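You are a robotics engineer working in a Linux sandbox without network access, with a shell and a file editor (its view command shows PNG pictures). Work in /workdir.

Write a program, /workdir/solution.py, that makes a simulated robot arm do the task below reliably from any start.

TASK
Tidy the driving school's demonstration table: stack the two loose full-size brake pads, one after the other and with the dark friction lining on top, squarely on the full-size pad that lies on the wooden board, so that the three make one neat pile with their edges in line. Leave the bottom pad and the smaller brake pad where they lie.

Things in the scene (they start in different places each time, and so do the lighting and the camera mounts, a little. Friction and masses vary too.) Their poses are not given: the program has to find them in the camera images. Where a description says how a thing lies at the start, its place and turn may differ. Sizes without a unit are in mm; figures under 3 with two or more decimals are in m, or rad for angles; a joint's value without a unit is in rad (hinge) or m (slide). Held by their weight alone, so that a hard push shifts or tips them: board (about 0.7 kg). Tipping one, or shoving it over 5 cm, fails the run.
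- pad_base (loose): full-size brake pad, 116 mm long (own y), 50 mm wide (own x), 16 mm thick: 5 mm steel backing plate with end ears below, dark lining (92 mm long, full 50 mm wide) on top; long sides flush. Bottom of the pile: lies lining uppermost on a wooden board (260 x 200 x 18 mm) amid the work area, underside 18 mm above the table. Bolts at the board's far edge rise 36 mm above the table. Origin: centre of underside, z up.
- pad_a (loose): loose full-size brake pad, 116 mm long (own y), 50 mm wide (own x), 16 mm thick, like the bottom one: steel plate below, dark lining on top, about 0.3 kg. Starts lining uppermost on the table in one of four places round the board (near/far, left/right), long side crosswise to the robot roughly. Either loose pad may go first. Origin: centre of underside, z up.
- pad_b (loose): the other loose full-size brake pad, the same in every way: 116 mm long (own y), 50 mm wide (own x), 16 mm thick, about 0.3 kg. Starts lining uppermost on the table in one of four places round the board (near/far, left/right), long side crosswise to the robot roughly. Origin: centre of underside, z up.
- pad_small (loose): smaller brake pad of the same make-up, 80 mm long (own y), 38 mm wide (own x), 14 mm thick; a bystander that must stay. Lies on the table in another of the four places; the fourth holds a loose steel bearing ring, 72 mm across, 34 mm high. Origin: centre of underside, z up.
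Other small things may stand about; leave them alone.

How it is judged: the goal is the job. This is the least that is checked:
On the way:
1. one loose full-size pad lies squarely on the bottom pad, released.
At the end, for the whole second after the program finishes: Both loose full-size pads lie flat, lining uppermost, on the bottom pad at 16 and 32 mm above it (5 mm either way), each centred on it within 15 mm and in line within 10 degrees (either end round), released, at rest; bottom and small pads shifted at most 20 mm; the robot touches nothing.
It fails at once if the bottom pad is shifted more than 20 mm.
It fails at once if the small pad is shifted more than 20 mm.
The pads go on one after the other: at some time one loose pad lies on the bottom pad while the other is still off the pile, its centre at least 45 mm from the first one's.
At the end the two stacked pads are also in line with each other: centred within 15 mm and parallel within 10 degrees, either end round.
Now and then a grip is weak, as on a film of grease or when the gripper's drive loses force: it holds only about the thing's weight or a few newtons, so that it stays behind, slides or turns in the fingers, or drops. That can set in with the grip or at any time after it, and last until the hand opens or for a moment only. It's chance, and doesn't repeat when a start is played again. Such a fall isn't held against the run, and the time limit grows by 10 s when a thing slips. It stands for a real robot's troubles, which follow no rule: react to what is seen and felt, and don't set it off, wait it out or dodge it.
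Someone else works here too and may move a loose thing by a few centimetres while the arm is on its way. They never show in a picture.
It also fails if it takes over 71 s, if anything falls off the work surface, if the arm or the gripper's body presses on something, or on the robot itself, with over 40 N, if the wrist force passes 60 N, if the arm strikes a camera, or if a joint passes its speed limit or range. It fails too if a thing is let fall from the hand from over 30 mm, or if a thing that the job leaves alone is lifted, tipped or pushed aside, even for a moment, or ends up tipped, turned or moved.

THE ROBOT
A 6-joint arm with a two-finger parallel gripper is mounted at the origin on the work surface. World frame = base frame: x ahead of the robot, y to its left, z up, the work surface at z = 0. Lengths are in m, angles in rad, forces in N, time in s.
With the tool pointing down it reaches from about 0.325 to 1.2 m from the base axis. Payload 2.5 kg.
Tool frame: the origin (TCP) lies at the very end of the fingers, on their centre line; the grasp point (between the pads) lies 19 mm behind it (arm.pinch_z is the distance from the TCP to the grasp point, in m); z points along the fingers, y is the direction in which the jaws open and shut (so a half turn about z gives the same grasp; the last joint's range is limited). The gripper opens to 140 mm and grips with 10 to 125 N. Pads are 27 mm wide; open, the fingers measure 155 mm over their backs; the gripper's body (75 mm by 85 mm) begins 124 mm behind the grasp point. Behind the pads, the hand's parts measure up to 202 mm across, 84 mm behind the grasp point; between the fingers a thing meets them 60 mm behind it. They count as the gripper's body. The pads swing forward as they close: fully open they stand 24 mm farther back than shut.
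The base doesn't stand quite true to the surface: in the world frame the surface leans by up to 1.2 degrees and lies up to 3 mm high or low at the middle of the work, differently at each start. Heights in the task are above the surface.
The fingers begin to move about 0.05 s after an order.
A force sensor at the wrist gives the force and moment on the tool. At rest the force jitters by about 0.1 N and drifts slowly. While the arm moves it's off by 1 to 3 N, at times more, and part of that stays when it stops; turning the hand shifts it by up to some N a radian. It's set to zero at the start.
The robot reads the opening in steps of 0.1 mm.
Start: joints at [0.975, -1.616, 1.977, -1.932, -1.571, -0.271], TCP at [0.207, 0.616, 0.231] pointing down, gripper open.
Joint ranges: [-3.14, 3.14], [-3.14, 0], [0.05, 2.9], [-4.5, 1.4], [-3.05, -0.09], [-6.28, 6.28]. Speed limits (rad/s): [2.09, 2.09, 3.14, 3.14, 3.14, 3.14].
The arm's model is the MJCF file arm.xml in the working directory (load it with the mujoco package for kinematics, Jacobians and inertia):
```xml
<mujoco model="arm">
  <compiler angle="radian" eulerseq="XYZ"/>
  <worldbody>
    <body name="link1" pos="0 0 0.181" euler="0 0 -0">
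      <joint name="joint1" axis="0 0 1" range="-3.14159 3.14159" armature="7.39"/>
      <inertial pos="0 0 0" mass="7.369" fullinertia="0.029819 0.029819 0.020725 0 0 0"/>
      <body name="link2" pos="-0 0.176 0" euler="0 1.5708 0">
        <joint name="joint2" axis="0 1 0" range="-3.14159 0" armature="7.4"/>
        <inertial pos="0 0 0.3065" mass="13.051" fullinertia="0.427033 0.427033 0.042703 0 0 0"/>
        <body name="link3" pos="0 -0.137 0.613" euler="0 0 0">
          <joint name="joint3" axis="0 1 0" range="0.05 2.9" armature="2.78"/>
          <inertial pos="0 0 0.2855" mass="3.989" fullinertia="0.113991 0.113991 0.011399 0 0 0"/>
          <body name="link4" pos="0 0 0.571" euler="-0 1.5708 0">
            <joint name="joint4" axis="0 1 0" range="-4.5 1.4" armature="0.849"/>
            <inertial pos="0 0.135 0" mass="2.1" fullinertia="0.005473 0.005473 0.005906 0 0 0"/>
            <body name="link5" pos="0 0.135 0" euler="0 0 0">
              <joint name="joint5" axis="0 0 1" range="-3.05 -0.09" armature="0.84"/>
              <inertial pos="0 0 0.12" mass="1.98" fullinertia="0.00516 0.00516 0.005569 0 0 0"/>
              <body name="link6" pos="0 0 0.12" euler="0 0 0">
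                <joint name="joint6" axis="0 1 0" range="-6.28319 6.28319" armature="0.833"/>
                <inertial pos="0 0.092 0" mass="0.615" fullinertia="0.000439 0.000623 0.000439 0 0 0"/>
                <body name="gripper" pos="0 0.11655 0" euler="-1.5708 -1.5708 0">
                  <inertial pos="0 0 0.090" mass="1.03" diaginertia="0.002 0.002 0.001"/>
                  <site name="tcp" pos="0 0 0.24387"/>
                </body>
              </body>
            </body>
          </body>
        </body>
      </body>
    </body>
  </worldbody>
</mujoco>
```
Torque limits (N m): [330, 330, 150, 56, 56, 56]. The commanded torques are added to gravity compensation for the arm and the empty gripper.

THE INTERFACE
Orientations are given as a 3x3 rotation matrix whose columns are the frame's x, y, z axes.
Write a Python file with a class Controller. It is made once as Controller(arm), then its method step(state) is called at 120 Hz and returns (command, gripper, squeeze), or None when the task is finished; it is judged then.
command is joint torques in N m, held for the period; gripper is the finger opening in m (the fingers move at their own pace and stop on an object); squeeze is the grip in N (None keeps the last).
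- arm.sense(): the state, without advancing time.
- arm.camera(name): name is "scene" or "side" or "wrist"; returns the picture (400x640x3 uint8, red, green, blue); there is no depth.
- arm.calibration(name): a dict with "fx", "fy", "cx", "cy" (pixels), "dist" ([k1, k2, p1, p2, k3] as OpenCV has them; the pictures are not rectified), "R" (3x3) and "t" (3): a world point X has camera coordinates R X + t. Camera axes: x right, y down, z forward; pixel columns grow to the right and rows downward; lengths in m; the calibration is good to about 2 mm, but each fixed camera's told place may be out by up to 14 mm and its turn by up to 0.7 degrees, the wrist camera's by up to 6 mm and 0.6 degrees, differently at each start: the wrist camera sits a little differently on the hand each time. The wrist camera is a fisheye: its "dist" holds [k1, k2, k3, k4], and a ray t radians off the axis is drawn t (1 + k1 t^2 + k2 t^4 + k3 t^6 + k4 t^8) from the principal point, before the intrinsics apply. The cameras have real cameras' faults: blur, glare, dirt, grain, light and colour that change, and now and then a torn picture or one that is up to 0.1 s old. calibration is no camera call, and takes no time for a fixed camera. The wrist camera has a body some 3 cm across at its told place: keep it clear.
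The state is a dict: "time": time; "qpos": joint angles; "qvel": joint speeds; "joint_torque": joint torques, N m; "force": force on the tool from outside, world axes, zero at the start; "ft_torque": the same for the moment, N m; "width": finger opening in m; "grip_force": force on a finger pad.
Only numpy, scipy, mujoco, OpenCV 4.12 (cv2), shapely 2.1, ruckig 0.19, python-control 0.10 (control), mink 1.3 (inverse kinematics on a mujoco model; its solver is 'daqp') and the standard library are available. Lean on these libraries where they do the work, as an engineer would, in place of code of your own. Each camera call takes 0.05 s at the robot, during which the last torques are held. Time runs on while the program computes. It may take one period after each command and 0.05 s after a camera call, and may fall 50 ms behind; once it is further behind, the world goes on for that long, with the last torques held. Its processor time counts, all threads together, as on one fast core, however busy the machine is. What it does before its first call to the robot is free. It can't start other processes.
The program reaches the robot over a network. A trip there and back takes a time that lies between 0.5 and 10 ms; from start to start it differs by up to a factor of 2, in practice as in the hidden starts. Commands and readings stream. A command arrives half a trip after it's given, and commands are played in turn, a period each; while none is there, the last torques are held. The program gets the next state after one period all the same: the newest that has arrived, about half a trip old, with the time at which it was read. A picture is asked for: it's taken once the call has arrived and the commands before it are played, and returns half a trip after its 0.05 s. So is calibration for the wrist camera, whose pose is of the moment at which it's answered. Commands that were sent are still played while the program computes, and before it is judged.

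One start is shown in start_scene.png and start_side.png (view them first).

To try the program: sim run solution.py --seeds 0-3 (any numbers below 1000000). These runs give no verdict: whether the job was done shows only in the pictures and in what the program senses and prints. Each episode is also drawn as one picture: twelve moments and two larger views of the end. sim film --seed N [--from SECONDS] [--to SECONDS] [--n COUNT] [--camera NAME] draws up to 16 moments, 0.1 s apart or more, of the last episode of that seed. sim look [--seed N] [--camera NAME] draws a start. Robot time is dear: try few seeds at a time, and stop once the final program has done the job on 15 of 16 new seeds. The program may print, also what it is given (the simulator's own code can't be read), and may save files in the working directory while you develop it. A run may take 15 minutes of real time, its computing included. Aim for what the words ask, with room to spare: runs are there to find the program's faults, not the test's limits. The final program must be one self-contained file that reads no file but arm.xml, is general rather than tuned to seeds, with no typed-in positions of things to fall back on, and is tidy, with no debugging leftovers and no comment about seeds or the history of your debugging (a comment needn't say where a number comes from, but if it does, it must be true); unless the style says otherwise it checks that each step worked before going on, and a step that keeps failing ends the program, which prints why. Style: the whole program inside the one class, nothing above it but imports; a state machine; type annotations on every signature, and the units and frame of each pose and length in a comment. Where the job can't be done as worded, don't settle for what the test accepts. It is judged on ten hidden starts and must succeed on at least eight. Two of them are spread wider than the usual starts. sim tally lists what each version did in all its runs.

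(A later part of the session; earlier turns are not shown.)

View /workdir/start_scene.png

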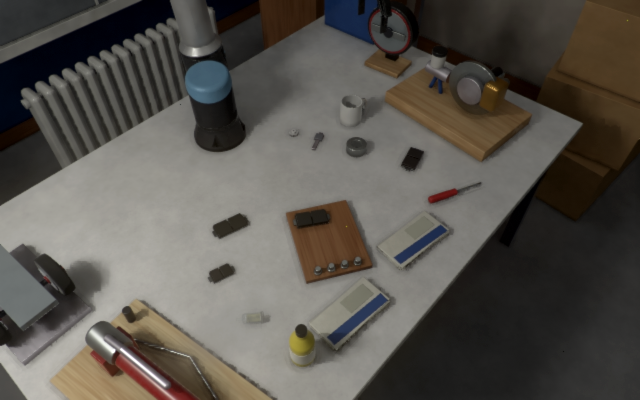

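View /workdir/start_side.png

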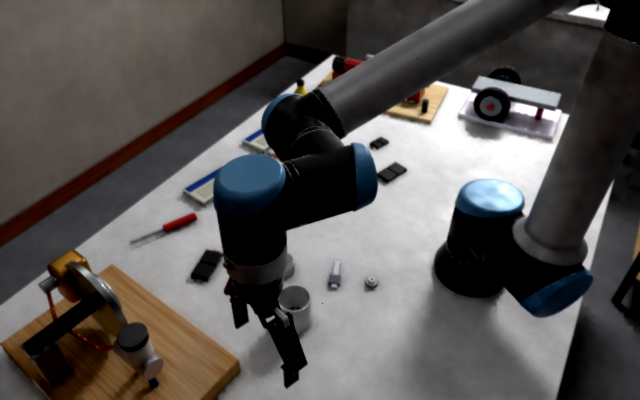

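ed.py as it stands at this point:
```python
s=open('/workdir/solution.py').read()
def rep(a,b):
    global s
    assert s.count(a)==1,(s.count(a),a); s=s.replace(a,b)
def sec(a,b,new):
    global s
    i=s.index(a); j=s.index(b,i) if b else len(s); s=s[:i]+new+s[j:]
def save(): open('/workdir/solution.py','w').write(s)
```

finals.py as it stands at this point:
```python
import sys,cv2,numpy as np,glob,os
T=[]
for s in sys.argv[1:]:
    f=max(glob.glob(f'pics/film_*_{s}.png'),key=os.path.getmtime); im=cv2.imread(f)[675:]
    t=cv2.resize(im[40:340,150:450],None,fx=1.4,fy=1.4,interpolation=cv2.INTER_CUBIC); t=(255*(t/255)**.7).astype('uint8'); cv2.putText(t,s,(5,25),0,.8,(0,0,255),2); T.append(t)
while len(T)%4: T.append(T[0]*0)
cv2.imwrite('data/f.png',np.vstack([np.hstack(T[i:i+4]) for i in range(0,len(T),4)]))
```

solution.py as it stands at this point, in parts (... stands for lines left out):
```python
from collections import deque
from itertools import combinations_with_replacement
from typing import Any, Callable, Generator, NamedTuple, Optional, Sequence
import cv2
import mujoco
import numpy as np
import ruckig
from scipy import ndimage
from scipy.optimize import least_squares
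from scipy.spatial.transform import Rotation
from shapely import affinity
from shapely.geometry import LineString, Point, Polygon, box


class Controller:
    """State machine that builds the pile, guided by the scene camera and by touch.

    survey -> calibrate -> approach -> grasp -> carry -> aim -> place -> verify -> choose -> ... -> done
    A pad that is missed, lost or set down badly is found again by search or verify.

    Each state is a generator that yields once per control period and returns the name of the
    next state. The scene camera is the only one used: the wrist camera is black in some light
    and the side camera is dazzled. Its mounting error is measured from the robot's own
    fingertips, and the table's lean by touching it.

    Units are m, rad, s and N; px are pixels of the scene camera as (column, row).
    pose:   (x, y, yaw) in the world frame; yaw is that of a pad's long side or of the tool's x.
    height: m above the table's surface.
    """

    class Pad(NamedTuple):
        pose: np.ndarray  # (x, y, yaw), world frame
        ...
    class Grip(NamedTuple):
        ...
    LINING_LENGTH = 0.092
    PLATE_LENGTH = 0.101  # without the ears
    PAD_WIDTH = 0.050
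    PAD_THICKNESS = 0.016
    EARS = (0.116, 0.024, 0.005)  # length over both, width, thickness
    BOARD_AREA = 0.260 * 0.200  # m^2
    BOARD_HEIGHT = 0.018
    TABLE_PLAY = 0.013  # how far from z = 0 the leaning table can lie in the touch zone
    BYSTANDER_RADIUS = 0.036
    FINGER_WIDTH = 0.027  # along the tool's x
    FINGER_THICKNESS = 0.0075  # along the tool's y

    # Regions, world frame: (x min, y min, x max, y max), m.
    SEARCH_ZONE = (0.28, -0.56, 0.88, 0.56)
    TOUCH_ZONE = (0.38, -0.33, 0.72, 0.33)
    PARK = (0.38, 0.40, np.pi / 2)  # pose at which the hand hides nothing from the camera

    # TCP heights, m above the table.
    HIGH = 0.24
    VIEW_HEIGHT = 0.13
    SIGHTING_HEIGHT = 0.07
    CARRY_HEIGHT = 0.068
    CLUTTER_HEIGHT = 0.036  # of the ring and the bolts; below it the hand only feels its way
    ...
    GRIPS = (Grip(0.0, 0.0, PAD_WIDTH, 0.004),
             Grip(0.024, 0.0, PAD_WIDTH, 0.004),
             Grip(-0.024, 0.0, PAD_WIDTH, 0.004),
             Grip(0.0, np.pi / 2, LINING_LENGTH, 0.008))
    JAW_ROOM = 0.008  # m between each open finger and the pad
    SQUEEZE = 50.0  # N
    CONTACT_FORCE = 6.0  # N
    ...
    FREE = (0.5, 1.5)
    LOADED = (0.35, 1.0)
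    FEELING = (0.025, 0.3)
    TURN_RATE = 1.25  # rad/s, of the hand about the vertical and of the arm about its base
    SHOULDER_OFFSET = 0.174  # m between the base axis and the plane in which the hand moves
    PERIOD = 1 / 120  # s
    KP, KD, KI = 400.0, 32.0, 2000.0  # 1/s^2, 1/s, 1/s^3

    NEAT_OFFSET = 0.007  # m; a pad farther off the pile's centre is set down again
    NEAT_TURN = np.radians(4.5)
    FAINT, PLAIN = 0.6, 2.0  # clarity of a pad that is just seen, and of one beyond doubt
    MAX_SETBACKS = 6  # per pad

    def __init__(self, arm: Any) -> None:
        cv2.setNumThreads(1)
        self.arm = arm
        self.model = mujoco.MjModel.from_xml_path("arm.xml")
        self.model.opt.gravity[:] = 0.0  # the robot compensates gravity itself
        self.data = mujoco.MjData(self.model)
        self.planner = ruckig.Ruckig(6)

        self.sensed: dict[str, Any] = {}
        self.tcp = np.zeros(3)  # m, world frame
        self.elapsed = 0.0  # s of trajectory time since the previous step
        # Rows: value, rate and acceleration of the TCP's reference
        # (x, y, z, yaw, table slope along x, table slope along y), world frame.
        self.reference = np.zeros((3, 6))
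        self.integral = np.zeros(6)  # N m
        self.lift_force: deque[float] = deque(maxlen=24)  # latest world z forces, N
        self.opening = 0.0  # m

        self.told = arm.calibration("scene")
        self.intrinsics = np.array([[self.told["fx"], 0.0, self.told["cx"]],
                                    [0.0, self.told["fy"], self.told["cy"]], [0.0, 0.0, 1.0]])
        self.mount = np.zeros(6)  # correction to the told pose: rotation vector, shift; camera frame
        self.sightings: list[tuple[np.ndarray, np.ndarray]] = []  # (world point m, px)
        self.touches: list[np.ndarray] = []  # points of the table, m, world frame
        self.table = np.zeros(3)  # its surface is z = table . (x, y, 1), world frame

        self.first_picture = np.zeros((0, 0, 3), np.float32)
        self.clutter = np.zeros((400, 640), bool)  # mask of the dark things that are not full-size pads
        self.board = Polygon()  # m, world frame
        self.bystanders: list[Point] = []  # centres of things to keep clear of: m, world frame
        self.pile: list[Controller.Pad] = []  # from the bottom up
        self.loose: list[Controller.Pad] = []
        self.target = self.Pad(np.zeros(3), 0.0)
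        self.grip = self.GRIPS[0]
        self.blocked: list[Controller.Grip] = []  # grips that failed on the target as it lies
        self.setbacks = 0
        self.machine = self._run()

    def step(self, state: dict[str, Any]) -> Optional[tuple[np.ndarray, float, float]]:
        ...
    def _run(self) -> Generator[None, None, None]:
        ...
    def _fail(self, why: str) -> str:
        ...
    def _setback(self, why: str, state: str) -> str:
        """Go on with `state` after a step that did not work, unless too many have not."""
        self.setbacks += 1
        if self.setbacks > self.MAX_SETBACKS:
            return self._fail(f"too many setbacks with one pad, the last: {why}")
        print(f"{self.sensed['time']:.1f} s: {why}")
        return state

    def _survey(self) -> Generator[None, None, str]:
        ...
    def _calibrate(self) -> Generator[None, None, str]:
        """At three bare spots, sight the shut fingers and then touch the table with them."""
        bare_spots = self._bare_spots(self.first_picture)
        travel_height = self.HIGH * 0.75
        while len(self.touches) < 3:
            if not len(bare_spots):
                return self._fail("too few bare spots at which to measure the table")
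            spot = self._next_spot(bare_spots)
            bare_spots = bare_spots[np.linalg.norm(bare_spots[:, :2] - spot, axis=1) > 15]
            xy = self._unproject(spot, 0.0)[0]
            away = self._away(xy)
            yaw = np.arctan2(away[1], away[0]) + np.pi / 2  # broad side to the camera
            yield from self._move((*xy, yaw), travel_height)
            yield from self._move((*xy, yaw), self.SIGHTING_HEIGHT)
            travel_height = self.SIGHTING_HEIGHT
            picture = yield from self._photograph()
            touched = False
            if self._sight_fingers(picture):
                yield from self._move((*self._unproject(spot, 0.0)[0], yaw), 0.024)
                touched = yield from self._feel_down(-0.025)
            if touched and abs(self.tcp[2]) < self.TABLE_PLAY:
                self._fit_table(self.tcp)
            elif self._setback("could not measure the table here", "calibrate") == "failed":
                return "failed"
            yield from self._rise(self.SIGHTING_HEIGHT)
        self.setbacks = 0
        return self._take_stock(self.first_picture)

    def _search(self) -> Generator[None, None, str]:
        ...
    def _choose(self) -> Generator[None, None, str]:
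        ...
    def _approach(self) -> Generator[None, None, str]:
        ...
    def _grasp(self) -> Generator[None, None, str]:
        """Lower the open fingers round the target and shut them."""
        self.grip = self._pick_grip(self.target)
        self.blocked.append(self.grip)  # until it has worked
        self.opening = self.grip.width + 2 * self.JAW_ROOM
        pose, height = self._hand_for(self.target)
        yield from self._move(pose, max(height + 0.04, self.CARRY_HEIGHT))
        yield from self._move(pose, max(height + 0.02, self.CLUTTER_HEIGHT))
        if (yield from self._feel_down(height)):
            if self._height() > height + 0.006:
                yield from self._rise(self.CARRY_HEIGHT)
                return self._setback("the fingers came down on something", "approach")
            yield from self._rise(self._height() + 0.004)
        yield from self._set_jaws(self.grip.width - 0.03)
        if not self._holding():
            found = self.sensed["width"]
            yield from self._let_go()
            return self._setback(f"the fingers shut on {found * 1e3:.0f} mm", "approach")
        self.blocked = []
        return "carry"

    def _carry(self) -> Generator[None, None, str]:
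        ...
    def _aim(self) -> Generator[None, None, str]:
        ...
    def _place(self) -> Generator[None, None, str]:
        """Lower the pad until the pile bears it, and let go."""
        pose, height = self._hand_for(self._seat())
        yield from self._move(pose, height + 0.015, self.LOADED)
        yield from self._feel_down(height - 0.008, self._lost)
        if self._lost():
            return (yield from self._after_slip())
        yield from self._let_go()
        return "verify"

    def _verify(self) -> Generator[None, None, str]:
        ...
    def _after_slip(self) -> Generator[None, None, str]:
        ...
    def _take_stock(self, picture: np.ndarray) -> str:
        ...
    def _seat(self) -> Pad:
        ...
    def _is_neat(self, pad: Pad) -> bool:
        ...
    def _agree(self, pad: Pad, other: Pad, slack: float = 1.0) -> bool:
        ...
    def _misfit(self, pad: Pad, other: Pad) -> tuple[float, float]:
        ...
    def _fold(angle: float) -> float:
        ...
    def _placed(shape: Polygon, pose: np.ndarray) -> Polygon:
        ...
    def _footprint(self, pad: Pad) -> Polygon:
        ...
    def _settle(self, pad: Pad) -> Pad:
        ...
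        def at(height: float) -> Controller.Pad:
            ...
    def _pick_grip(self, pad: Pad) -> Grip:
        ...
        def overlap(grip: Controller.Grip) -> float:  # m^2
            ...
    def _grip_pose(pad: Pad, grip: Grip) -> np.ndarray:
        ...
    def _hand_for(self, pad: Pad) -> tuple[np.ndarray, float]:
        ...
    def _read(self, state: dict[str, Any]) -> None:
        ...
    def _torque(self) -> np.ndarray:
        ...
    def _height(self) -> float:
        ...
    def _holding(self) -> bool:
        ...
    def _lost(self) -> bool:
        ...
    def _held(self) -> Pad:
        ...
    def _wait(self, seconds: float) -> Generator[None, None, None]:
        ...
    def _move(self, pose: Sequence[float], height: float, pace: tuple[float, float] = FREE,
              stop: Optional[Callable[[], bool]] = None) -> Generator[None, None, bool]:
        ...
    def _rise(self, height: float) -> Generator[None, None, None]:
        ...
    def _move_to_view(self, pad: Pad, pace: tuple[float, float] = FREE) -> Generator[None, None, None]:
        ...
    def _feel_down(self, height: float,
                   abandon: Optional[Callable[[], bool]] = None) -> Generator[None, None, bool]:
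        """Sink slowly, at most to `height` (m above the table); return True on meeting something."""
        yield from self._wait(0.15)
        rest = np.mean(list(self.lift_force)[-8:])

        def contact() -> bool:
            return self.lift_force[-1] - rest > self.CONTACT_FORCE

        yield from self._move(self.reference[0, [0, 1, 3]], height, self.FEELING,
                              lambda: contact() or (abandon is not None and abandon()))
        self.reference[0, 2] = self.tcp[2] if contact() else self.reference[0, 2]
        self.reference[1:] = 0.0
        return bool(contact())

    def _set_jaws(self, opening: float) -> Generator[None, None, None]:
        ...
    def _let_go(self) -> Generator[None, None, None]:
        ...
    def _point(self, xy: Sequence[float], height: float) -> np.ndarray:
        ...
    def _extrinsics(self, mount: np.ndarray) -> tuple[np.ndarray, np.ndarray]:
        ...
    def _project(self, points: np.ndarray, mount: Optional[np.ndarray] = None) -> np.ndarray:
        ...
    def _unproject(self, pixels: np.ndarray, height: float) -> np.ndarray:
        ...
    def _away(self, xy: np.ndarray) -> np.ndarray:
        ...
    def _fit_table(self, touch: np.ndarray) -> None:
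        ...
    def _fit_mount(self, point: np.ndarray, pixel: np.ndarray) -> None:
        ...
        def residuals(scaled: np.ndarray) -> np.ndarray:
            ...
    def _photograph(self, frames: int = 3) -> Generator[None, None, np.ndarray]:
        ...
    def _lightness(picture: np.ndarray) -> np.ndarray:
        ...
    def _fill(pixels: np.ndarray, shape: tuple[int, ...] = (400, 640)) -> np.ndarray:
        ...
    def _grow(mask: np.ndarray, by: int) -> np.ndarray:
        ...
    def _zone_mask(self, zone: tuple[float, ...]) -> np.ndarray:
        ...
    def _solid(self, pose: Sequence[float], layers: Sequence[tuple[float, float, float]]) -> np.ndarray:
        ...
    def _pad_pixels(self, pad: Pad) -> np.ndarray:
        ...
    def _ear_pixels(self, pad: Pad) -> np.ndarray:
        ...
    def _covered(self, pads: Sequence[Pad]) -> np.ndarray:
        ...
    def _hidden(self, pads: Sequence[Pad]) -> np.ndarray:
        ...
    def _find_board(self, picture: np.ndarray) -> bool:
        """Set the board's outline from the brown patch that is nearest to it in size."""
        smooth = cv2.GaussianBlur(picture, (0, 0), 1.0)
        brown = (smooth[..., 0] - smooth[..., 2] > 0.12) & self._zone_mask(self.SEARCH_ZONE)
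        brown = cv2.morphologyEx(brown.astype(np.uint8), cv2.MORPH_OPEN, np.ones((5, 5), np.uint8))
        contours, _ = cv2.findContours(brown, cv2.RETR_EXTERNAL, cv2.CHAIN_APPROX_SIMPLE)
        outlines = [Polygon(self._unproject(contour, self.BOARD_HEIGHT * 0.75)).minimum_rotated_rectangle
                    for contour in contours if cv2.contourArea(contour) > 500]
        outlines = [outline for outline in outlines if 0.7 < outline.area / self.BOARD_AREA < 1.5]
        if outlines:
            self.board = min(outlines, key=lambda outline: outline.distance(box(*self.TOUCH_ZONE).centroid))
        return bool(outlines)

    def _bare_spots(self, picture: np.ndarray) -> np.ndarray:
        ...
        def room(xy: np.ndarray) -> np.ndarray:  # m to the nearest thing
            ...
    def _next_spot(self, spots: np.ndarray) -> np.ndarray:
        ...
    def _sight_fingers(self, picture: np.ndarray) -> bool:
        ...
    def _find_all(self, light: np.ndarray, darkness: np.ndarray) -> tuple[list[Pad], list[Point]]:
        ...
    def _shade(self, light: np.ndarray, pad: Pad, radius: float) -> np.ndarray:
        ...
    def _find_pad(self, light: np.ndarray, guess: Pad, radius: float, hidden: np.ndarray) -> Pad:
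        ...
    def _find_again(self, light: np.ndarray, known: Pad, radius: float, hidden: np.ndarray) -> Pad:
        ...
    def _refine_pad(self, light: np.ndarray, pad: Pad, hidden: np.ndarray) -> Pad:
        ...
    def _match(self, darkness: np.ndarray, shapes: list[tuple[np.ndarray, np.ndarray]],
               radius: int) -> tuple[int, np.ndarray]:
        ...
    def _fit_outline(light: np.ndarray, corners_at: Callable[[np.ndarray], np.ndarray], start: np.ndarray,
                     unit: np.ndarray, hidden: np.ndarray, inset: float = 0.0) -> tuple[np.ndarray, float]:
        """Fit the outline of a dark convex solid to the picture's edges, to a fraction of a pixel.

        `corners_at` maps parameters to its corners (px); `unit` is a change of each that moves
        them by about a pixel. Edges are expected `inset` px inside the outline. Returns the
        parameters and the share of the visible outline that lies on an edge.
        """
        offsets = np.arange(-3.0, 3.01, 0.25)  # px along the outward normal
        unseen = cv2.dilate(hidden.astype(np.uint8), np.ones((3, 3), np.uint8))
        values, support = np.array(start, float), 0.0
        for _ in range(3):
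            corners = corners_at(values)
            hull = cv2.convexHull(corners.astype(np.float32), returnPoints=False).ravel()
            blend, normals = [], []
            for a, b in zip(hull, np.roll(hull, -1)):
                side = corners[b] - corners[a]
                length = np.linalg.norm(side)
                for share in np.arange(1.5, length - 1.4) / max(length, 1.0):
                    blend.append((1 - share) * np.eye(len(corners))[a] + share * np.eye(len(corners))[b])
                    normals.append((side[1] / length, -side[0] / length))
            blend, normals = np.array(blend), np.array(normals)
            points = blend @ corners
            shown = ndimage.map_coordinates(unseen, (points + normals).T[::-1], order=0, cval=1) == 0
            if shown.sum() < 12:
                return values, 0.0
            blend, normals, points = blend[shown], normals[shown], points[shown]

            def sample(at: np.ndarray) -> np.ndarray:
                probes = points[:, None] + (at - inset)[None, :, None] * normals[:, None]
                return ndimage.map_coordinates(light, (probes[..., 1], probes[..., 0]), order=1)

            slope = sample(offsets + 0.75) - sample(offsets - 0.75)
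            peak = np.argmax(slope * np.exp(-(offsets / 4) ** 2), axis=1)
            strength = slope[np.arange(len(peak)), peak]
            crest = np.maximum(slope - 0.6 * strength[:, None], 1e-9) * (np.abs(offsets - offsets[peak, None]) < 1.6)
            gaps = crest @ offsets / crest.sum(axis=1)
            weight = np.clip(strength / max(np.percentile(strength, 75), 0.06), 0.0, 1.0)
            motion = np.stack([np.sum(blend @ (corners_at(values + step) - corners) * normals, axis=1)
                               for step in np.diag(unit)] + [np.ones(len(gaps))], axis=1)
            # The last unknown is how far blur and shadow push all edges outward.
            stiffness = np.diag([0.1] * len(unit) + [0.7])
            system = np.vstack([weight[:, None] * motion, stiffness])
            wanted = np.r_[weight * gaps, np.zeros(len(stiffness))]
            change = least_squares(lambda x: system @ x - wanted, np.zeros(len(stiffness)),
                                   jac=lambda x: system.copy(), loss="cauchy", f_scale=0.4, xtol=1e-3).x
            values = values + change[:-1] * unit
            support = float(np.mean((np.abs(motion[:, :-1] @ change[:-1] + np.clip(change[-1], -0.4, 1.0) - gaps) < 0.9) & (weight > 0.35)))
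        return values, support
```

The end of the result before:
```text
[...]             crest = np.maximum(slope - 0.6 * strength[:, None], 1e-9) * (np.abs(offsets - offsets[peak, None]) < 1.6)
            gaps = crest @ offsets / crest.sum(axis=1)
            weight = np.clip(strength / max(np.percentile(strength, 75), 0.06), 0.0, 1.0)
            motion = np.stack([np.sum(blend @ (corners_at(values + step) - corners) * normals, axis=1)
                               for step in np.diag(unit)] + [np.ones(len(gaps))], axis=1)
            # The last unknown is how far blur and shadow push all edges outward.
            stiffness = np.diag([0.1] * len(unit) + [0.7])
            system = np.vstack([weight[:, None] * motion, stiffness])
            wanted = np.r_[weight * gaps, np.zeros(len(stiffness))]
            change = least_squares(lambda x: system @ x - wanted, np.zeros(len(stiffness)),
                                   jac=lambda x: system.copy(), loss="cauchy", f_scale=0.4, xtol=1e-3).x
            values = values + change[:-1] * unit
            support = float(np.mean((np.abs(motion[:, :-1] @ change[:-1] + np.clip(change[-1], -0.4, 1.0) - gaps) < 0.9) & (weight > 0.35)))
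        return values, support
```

```bash
cd /workdir; python - <<'E'
from ed import *
sec('    """State machine that builds',"    Units are m",'''    """State machine that stacks the two loose full-size brake pads on the one on the board.

    survey -> calibrate -> choose -> approach -> grasp -> carry -> aim -> place -> verify -> choose -> done
    A pad that is missed, lost or set down badly is found again by approach, verify or search.

    Each state is a generator that yields once per control period and returns the name of the
    next state. Only the scene camera is used, as the wrist camera's picture can be black and the
    side camera's washed out. Its mounting error is measured from the robot's own fingertips,
    and the table's lean by touching the table.

''')
rep("SEARCH_ZONE = (0.28,","SEARCH_ZONE = (0.25,")
rep("deque(maxlen=24)","deque(maxlen=8)")
rep("np.mean(list(self.lift_force)[-8:])","np.mean(self.lift_force)")
rep("from the brown patch that is nearest to it in size.","from the most central brown patch of about its size.")
rep('''        yield from self._let_go()
        return "verify"''','''        # In a weak grip the pad slides up the fingers and its landing is not felt: verify decides.
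        yield from self._let_go()
        return "verify"''')
rep("        travel_height = self.HIGH * 0.75\n","        travel_height = 0.18  # m above the table; the first leg passes over tall things\n")
rep('''            support = float(np.mean((np.abs(motion[:, :-1] @ change[:-1] + np.clip(change[-1], -0.4, 1.0) - gaps) < 0.9) & (weight > 0.35)))
''','''            misses = motion[:, :-1] @ change[:-1] + np.clip(change[-1], -0.4, 1.0) - gaps  # px
            support = float(np.mean((np.abs(misses) < 0.9) & (weight > 0.35)))
''')
rep("        unseen = cv2.dilate(hidden.astype(np.uint8), np.ones((3, 3), np.uint8))\n","        unseen = Controller._grow(hidden, 1).astype(np.uint8)\n")
rep("too many setbacks with one pad, the last","too many setbacks in a row, the last")
rep("MAX_SETBACKS = 6  # per pad","MAX_SETBACKS = 6  # while calibrating, and for each pad")
rep("told pose: rotation vector, shift; camera frame","told pose: turn rad, shift m; camera frame")
rep("    NEAT_TURN = np.radians(4.5)\n","    NEAT_TURN = np.radians(4.5)  # rad; likewise\n")
save()
E
awk 'length>120' solution.py; python offline.py | tr -d "'," | sed 's,/0.00,,g' | awk '{gsub(/[][]/,""); if($2!="choose"|| ($8!="NO" && $8>0.55*$7)) print}'; sed -n 312,560p solution.py
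```

```bash
cd /workdir; sim run solution.py --seeds 2000-2007 | grep -v "^  printed\|drawn"; sed -i 's/im\[40:340,150:450\],None,fx=1.4,fy=1.4/im[130:350,190:410],None,fx=2,fy=2/' finals.py; python finals.py $(seq 2000 2007)
```

View /workdir/data/f.png

```text
18 choose 0.064:133 OK 7.7 4.4 3.3 2.0 1.0 NO 0.0

    def _after_slip(self) -> Generator[None, None, str]:
        """Expect the lost pad below the hand, and draw the hand clear."""
        self.target = self._settle(self._held()._replace(height=self.BOARD_HEIGHT))
        yield from self._rise(self.CARRY_HEIGHT + self.PAD_THICKNESS)
        return self._setback("the pad slipped out of the fingers", "approach")

    # ------------------------------------------------------------------ what lies where

    def _take_stock(self, picture: np.ndarray) -> str:
        """Find board, pile and loose pads in a picture that the arm is not in; return a state."""
        if not self._find_board(picture):
            return self._setback("the board is not to be seen", "search")
        light = self._lightness(picture)
        surround = cv2.morphologyEx(cv2.blur(light, (3, 3)), cv2.MORPH_CLOSE, np.ones((35, 35), np.uint8))
        darkness = 1 - light / np.maximum(surround, 0.1)
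        pads, patches = self._find_all(light, darkness)
        pile = self.pile
        if not pile:
            pile = [pad for pad in pads if pad.height == self.BOARD_HEIGHT][:1]
            pads = [pad for pad in pads if pad.height < self.BOARD_HEIGHT]
        if not pile or len(pile) + len(pads) < 3:
            return self._setback("not all three full-size pads are to be seen", "search")
        self.loose = pads[:3 - len(pile)]
        if not self.pile:
            self.pile = pile
            self.bystanders = [patch for patch in patches if all(
                self._footprint(pad).distance(patch) > 0.015 for pad in self.pile + self.loose)]
            self.clutter = (darkness > 0.25) & ~self._grow(self._covered(self.pile + self.loose), 6)
        for index, pad in enumerate(self.loose):
            if self._is_neat(pad):
                self.pile.append(self.loose.pop(index))
                break
        return "choose"

    def _seat(self) -> Pad:
        """Where the next pad belongs."""
        return self.Pad(self.pile[0].pose, self.pile[-1].height + self.PAD_THICKNESS)

    def _is_neat(self, pad: Pad) -> bool:
        return pad.height == self._seat().height and self._agree(pad, self._seat())

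    def _agree(self, pad: Pad, other: Pad, slack: float = 1.0) -> bool:
        """Whether two pads are in line, to `slack` times the tolerances for a neat pile."""
        offset, turn = self._misfit(pad, other)
        return offset < slack * self.NEAT_OFFSET and turn < slack * self.NEAT_TURN

    def _misfit(self, pad: Pad, other: Pad) -> tuple[float, float]:
        """Level distance (m) and turn (rad, either end round) between two pads."""
        difference = pad.pose - other.pose
        return float(np.hypot(*difference[:2])), abs(self._fold(difference[2]))

    @staticmethod
    def _fold(angle: float) -> float:
        """The angle (rad) less whole half turns."""
        return (angle + np.pi / 2) % np.pi - np.pi / 2

    @staticmethod
    def _placed(shape: Polygon, pose: np.ndarray) -> Polygon:
        """A shape given in the frame `pose`, in the world frame (m)."""
        turned = affinity.rotate(shape, pose[2], origin=(0, 0), use_radians=True)
        return affinity.translate(turned, pose[0], pose[1])

    def _footprint(self, pad: Pad) -> Polygon:
        half_length, half_width = self.PLATE_LENGTH / 2, self.PAD_WIDTH / 2
        return self._placed(box(-half_length, -half_width, half_length, half_width), pad.pose)

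    def _settle(self, pad: Pad) -> Pad:
        """Slide a seen pad along the line of sight to the height at which something bears it."""
        middle = self.PAD_THICKNESS / 2
        pixel = self._project(self._point(pad.pose[:2], pad.height + middle))

        def at(height: float) -> Controller.Pad:
            return pad._replace(pose=np.r_[self._unproject(pixel, height + middle)[0], pad.pose[2]], height=height)

        supports = [(self.board, self.BOARD_HEIGHT, 0.0)]  # (outline, top, bottom)
        if self.pile:
            supports.insert(0, (self._footprint(self.pile[-1]), self._seat().height, self.BOARD_HEIGHT))
        for outline, top, bottom in supports:
            if outline.contains(Point(at(top).pose[:2])):
                return at(top)
            if outline.buffer(-0.008).intersects(self._footprint(at(bottom))):
                return at((top + bottom) / 2)  # leaning on its edge
        return at(0.0)

    def _pick_grip(self, pad: Pad) -> Grip:
        """The first untried grip that leaves the open fingers clear of other things, else the clearest."""
        obstacles = [self._footprint(other) for other in self.pile + self.loose
                     if other.height + self.PAD_THICKNESS > pad.height + 0.002]
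        if pad.height <= self.BOARD_HEIGHT:
            obstacles += [thing.buffer(self.BYSTANDER_RADIUS) for thing in self.bystanders]
        if pad.height < self.BOARD_HEIGHT:
            obstacles.append(self.board)

        def overlap(grip: Controller.Grip) -> float:  # m^2
            pose = self._grip_pose(pad, grip)
            inner = grip.width / 2
            outer = inner + self.JAW_ROOM + self.FINGER_THICKNESS + 0.002
            half = self.FINGER_WIDTH / 2 + 0.002
            fingers = [self._placed(box(-half, side * inner, half, side * outer), pose) for side in (-1, 1)]
            return sum(finger.intersection(thing).area for finger in fingers for thing in obstacles)

        return min(self.GRIPS, key=lambda grip: (grip in self.blocked, overlap(grip)))

    @staticmethod
    def _grip_pose(pad: Pad, grip: Grip) -> np.ndarray:
        """The tool's pose (world frame) when it holds `pad` by `grip`."""
        yaw = pad.pose[2]
        return pad.pose + (grip.along * np.cos(yaw), grip.along * np.sin(yaw), grip.turn)

    def _hand_for(self, pad: Pad) -> tuple[np.ndarray, float]:
        """The TCP's pose and height with the present grip on `pad`, turning the hand least."""
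        turn = self._fold(pad.pose[2] + self.grip.turn - self.reference[0, 3])
        yaw = self.reference[0, 3] + turn - self.grip.turn
        pose = self._grip_pose(self.Pad(np.r_[pad.pose[:2], yaw], pad.height), self.grip)
        swing = 0.024 * (self.grip.width / 0.140) ** 2.3  # m that parted fingers stand behind the TCP
        return pose, pad.height + self.grip.tips - swing

    # ------------------------------------------------------------------ motion

    def _read(self, state: dict[str, Any]) -> None:
        first = not self.sensed
        if not first:
            self.elapsed = min(state["time"] - self.sensed["time"], 2 * self.PERIOD)
        self.sensed = state
        self.lift_force.append(state["force"][2])
        self.data.qpos[:] = state["qpos"]
        self.data.qvel[:] = state["qvel"]
        mujoco.mj_forward(self.model, self.data)
        self.tcp = self.data.site_xpos[0].copy()
        if first:
            axes = self.data.site_xmat[0].reshape(3, 3)
            self.reference[0, :4] = *self.tcp, np.arctan2(axes[1, 0], axes[0, 0])

    def _torque(self) -> np.ndarray:
        """Joint torques (N m) that make the TCP follow the reference, square to the table."""
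        value, rate, acceleration = self.reference
        jacobian, jacobian_rate, inertia = np.zeros((3, 6, 6))
        mujoco.mj_jacSite(self.model, self.data, jacobian[:3], jacobian[3:], 0)
        mujoco.mj_jacDot(self.model, self.data, jacobian_rate[:3], jacobian_rate[3:],
                         self.tcp, self.model.site_bodyid[0])
        mujoco.mj_fullM(self.model, self.data, inertia)
        wanted = (Rotation.from_rotvec([value[5], -value[4], 0.0])
                  * Rotation.from_euler("xz", [np.pi, value[3]]))
        turn = (wanted * Rotation.from_matrix(self.data.site_xmat[0].reshape(3, 3)).inv()).as_rotvec()
        inverse = np.linalg.inv(jacobian)
        error = inverse @ np.r_[value[:3] - self.tcp, turn]
        speed = inverse @ np.r_[rate[:3], rate[5], -rate[4], rate[3]]
        feedforward = inverse @ (np.r_[acceleration[:3], 0.0, 0.0, acceleration[3]] - jacobian_rate @ speed)
        self.integral += inertia @ error * self.KI * self.PERIOD
        feedback = self.KP * error + self.KD * (speed - self.sensed["qvel"])
        return inertia @ (feedforward + feedback) + self.data.qfrc_bias + self.integral

    def _height(self) -> float:
        """The TCP's height above the table, m."""
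        return float(self.tcp[2] - self._point(self.tcp[:2], 0.0)[2])

    def _holding(self) -> bool:
        return -0.007 < self.sensed["width"] - self.grip.width < 0.004  # the fingers give a little

    def _lost(self) -> bool:
        return self.sensed["width"] - self.grip.width <= -0.007

    def _held(self) -> Pad:
        """Where the pad in the hand should be."""
        yaw = self.reference[0, 3] - self.grip.turn
        xy = self.tcp[:2] - self.grip.along * np.array([np.cos(yaw), np.sin(yaw)])
        return self.Pad(np.r_[xy, yaw], self._height() - self.grip.tips)

    def _wait(self, seconds: float) -> Generator[None, None, None]:
        for _ in range(round(seconds / self.PERIOD)):
            yield

    def _move(self, pose: Sequence[float], height: float, pace: tuple[float, float] = FREE,
              stop: Optional[Callable[[], bool]] = None) -> Generator[None, None, bool]:
        """Take the TCP straight to `pose` and `height`; return True if `stop` cut the move short.

        The pose may be reached either end round. A move cut short leaves the reference moving:
        the next one takes over from it smoothly.
        """
        start = self.reference[0]
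        goal = np.r_[self._point(pose[:2], height), start[3] + self._fold(pose[2] - start[3]), self.table[:2]]
        speed, acceleration = pace
        # Near the base a given speed asks more of the first joint, and of the last to keep the yaw.
        nearest = max(LineString([start[:2], goal[:2]]).distance(Point(0.0, 0.0)), 0.25)
        speed = min(speed, self.TURN_RATE * np.sqrt(nearest ** 2 - self.SHOULDER_OFFSET ** 2))
        travel = np.abs(goal[:3] - start[:3]) + 1e-6
        speed *= travel.max() / np.linalg.norm(travel)  # the limits below are per axis
        request, path = ruckig.InputParameter(6), ruckig.Trajectory(6)
        request.current_position, request.current_velocity, request.current_acceleration = self.reference.tolist()
        request.target_position = goal.tolist()
        request.max_velocity = [speed] * 3 + [self.TURN_RATE, 0.2, 0.2]
        request.max_acceleration = [acceleration] * 3 + [5.0, 1.0, 1.0]
        request.max_jerk = [8 * acceleration] * 3 + [30.0, 10.0, 10.0]
        request.synchronization = ruckig.Synchronization.Phase
        self.planner.calculate(request, path)
        clock = 0.0
        while clock < path.duration:
            clock = min(clock + self.elapsed, path.duration)
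            self.reference = np.array(path.at_time(clock))
            yield
            if stop is not None and stop():
                return True
        self.reference[1:] = 0.0
        return False

    def _rise(self, height: float) -> Generator[None, None, None]:
        """Go straight up to `height` (m above the table) if the TCP is below it."""
        yield from self._move(self.reference[0, [0, 1, 3]], max(height, self._height()))

    def _move_to_view(self, pad: Pad, pace: tuple[float, float] = FREE) -> Generator[None, None, None]:
        """Hover where the camera sees `pad` in front of the hand."""
        if self._height() < self.CARRY_HEIGHT - 0.01:
            yield from self._rise(self.CARRY_HEIGHT)
        xy = pad.pose[:2] + 0.04 * self._away(pad.pose[:2])
        yield from self._move((*xy, pad.pose[2]), self.VIEW_HEIGHT + pad.height, pace)

    def _feel_down(self, height: float,
                   abandon: Optional[Callable[[], bool]] = None) -> Generator[None, None, bool]:
        """Sink slowly, at most to `height` (m above the table); return True on meeting something."""
        yield from self._wait(0.15)
        rest = np.mean(self.lift_force)

        def contact() -> bool:
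            return self.lift_force[-1] - rest > self.CONTACT_FORCE

        yield from self._move(self.reference[0, [0, 1, 3]], height, self.FEELING,
                              lambda: contact() or (abandon is not None and abandon()))
        self.reference[0, 2] = self.tcp[2] if contact() else self.reference[0, 2]
        self.reference[1:] = 0.0
        return bool(contact())

    def _set_jaws(self, opening: float) -> Generator[None, None, None]:
        """Order an opening (m) and wait until the fingers stand still."""
        self.opening = opening
        widths: deque[float] = deque(maxlen=12)
        yield from self._wait(0.1)
        for _ in range(round(1.5 / self.PERIOD)):
            widths.append(self.sensed["width"])
            if len(widths) == widths.maxlen and np.ptp(widths) < 0.0004:
                return
            yield

    def _let_go(self) -> Generator[None, None, None]:
        """Open the fingers and draw them clear upward."""
        yield from self._set_jaws(max(self.grip.width, self.sensed["width"]) + 2 * self.JAW_ROOM)
        yield from self._rise(self._height() + 0.04)

    # ------------------------------------------------------------------ camera and table geometry
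```

```text
seed 2000: ran (34.93 s, 0.62 s of it while the program computed)
  peaks (forces smoothed over 0.04 s; joint_speed as a share of its limit): {'wrist_N': 23.29, 'joint_speed': 0.54}; upsets: ['pad_a was moved 18 mm at 6.0 s']
    33.6 s: the pile is complete
seed 2001: ran (35.49 s, 0.73 s of it while the program computed)
  peaks (forces smoothed over 0.04 s; joint_speed as a share of its limit): {'wrist_N': 21.27, 'joint_speed': 0.56}
    34.1 s: the pile is complete
seed 2002: ran (34.76 s, 0.69 s of it while the program computed)
  peaks (forces smoothed over 0.04 s; joint_speed as a share of its limit): {'wrist_N': 19.21, 'joint_speed': 0.56}
    33.4 s: the pile is complete
seed 2003: ran (35.78 s, 0.79 s of it while the program computed)
  peaks (forces smoothed over 0.04 s; joint_speed as a share of its limit): {'wrist_N': 26.39, 'joint_speed': 0.66}
    34.4 s: the pile is complete
seed 2004: ran (36.86 s, 0.47 s of it while the program computed)
  peaks (forces smoothed over 0.04 s; joint_speed as a share of its limit): {'wrist_N': 21.31, 'joint_speed': 0.55}; upsets: ['pad_a was moved 35 mm at 6.7 s']
    25.9 s: the pad has moved by 35 mm
    35.5 s: the pile is complete
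seed 2005: ran (35.27 s, 0.62 s of it while the program computed)
  peaks (forces smoothed over 0.04 s; joint_speed as a share of its limit): {'wrist_N': 18.07, 'joint_speed': 0.49}; upsets: ['pad_a was moved 27 mm at 1.5 s']
    33.9 s: the pile is complete
seed 2006: ran (36.88 s, 0.68 s of it while the program computed)
  peaks (forces smoothed over 0.04 s; joint_speed as a share of its limit): {'wrist_N': 25.46, 'joint_speed': 0.56}; upsets: ['pad_a was moved 24 mm at 6.4 s']
    35.5 s: the pile is complete
seed 2007: ran (35.27 s, 0.59 s of it while the program computed)
  peaks (forces smoothed over 0.04 s; joint_speed as a share of its limit): {'wrist_N': 19.9, 'joint_speed': 0.52}; upsets: ['pad_a was moved 34 mm at 9.7 s']
    15.2 s: the pad has moved by 33 mm
    33.9 s: the pile is complete
8 run
```

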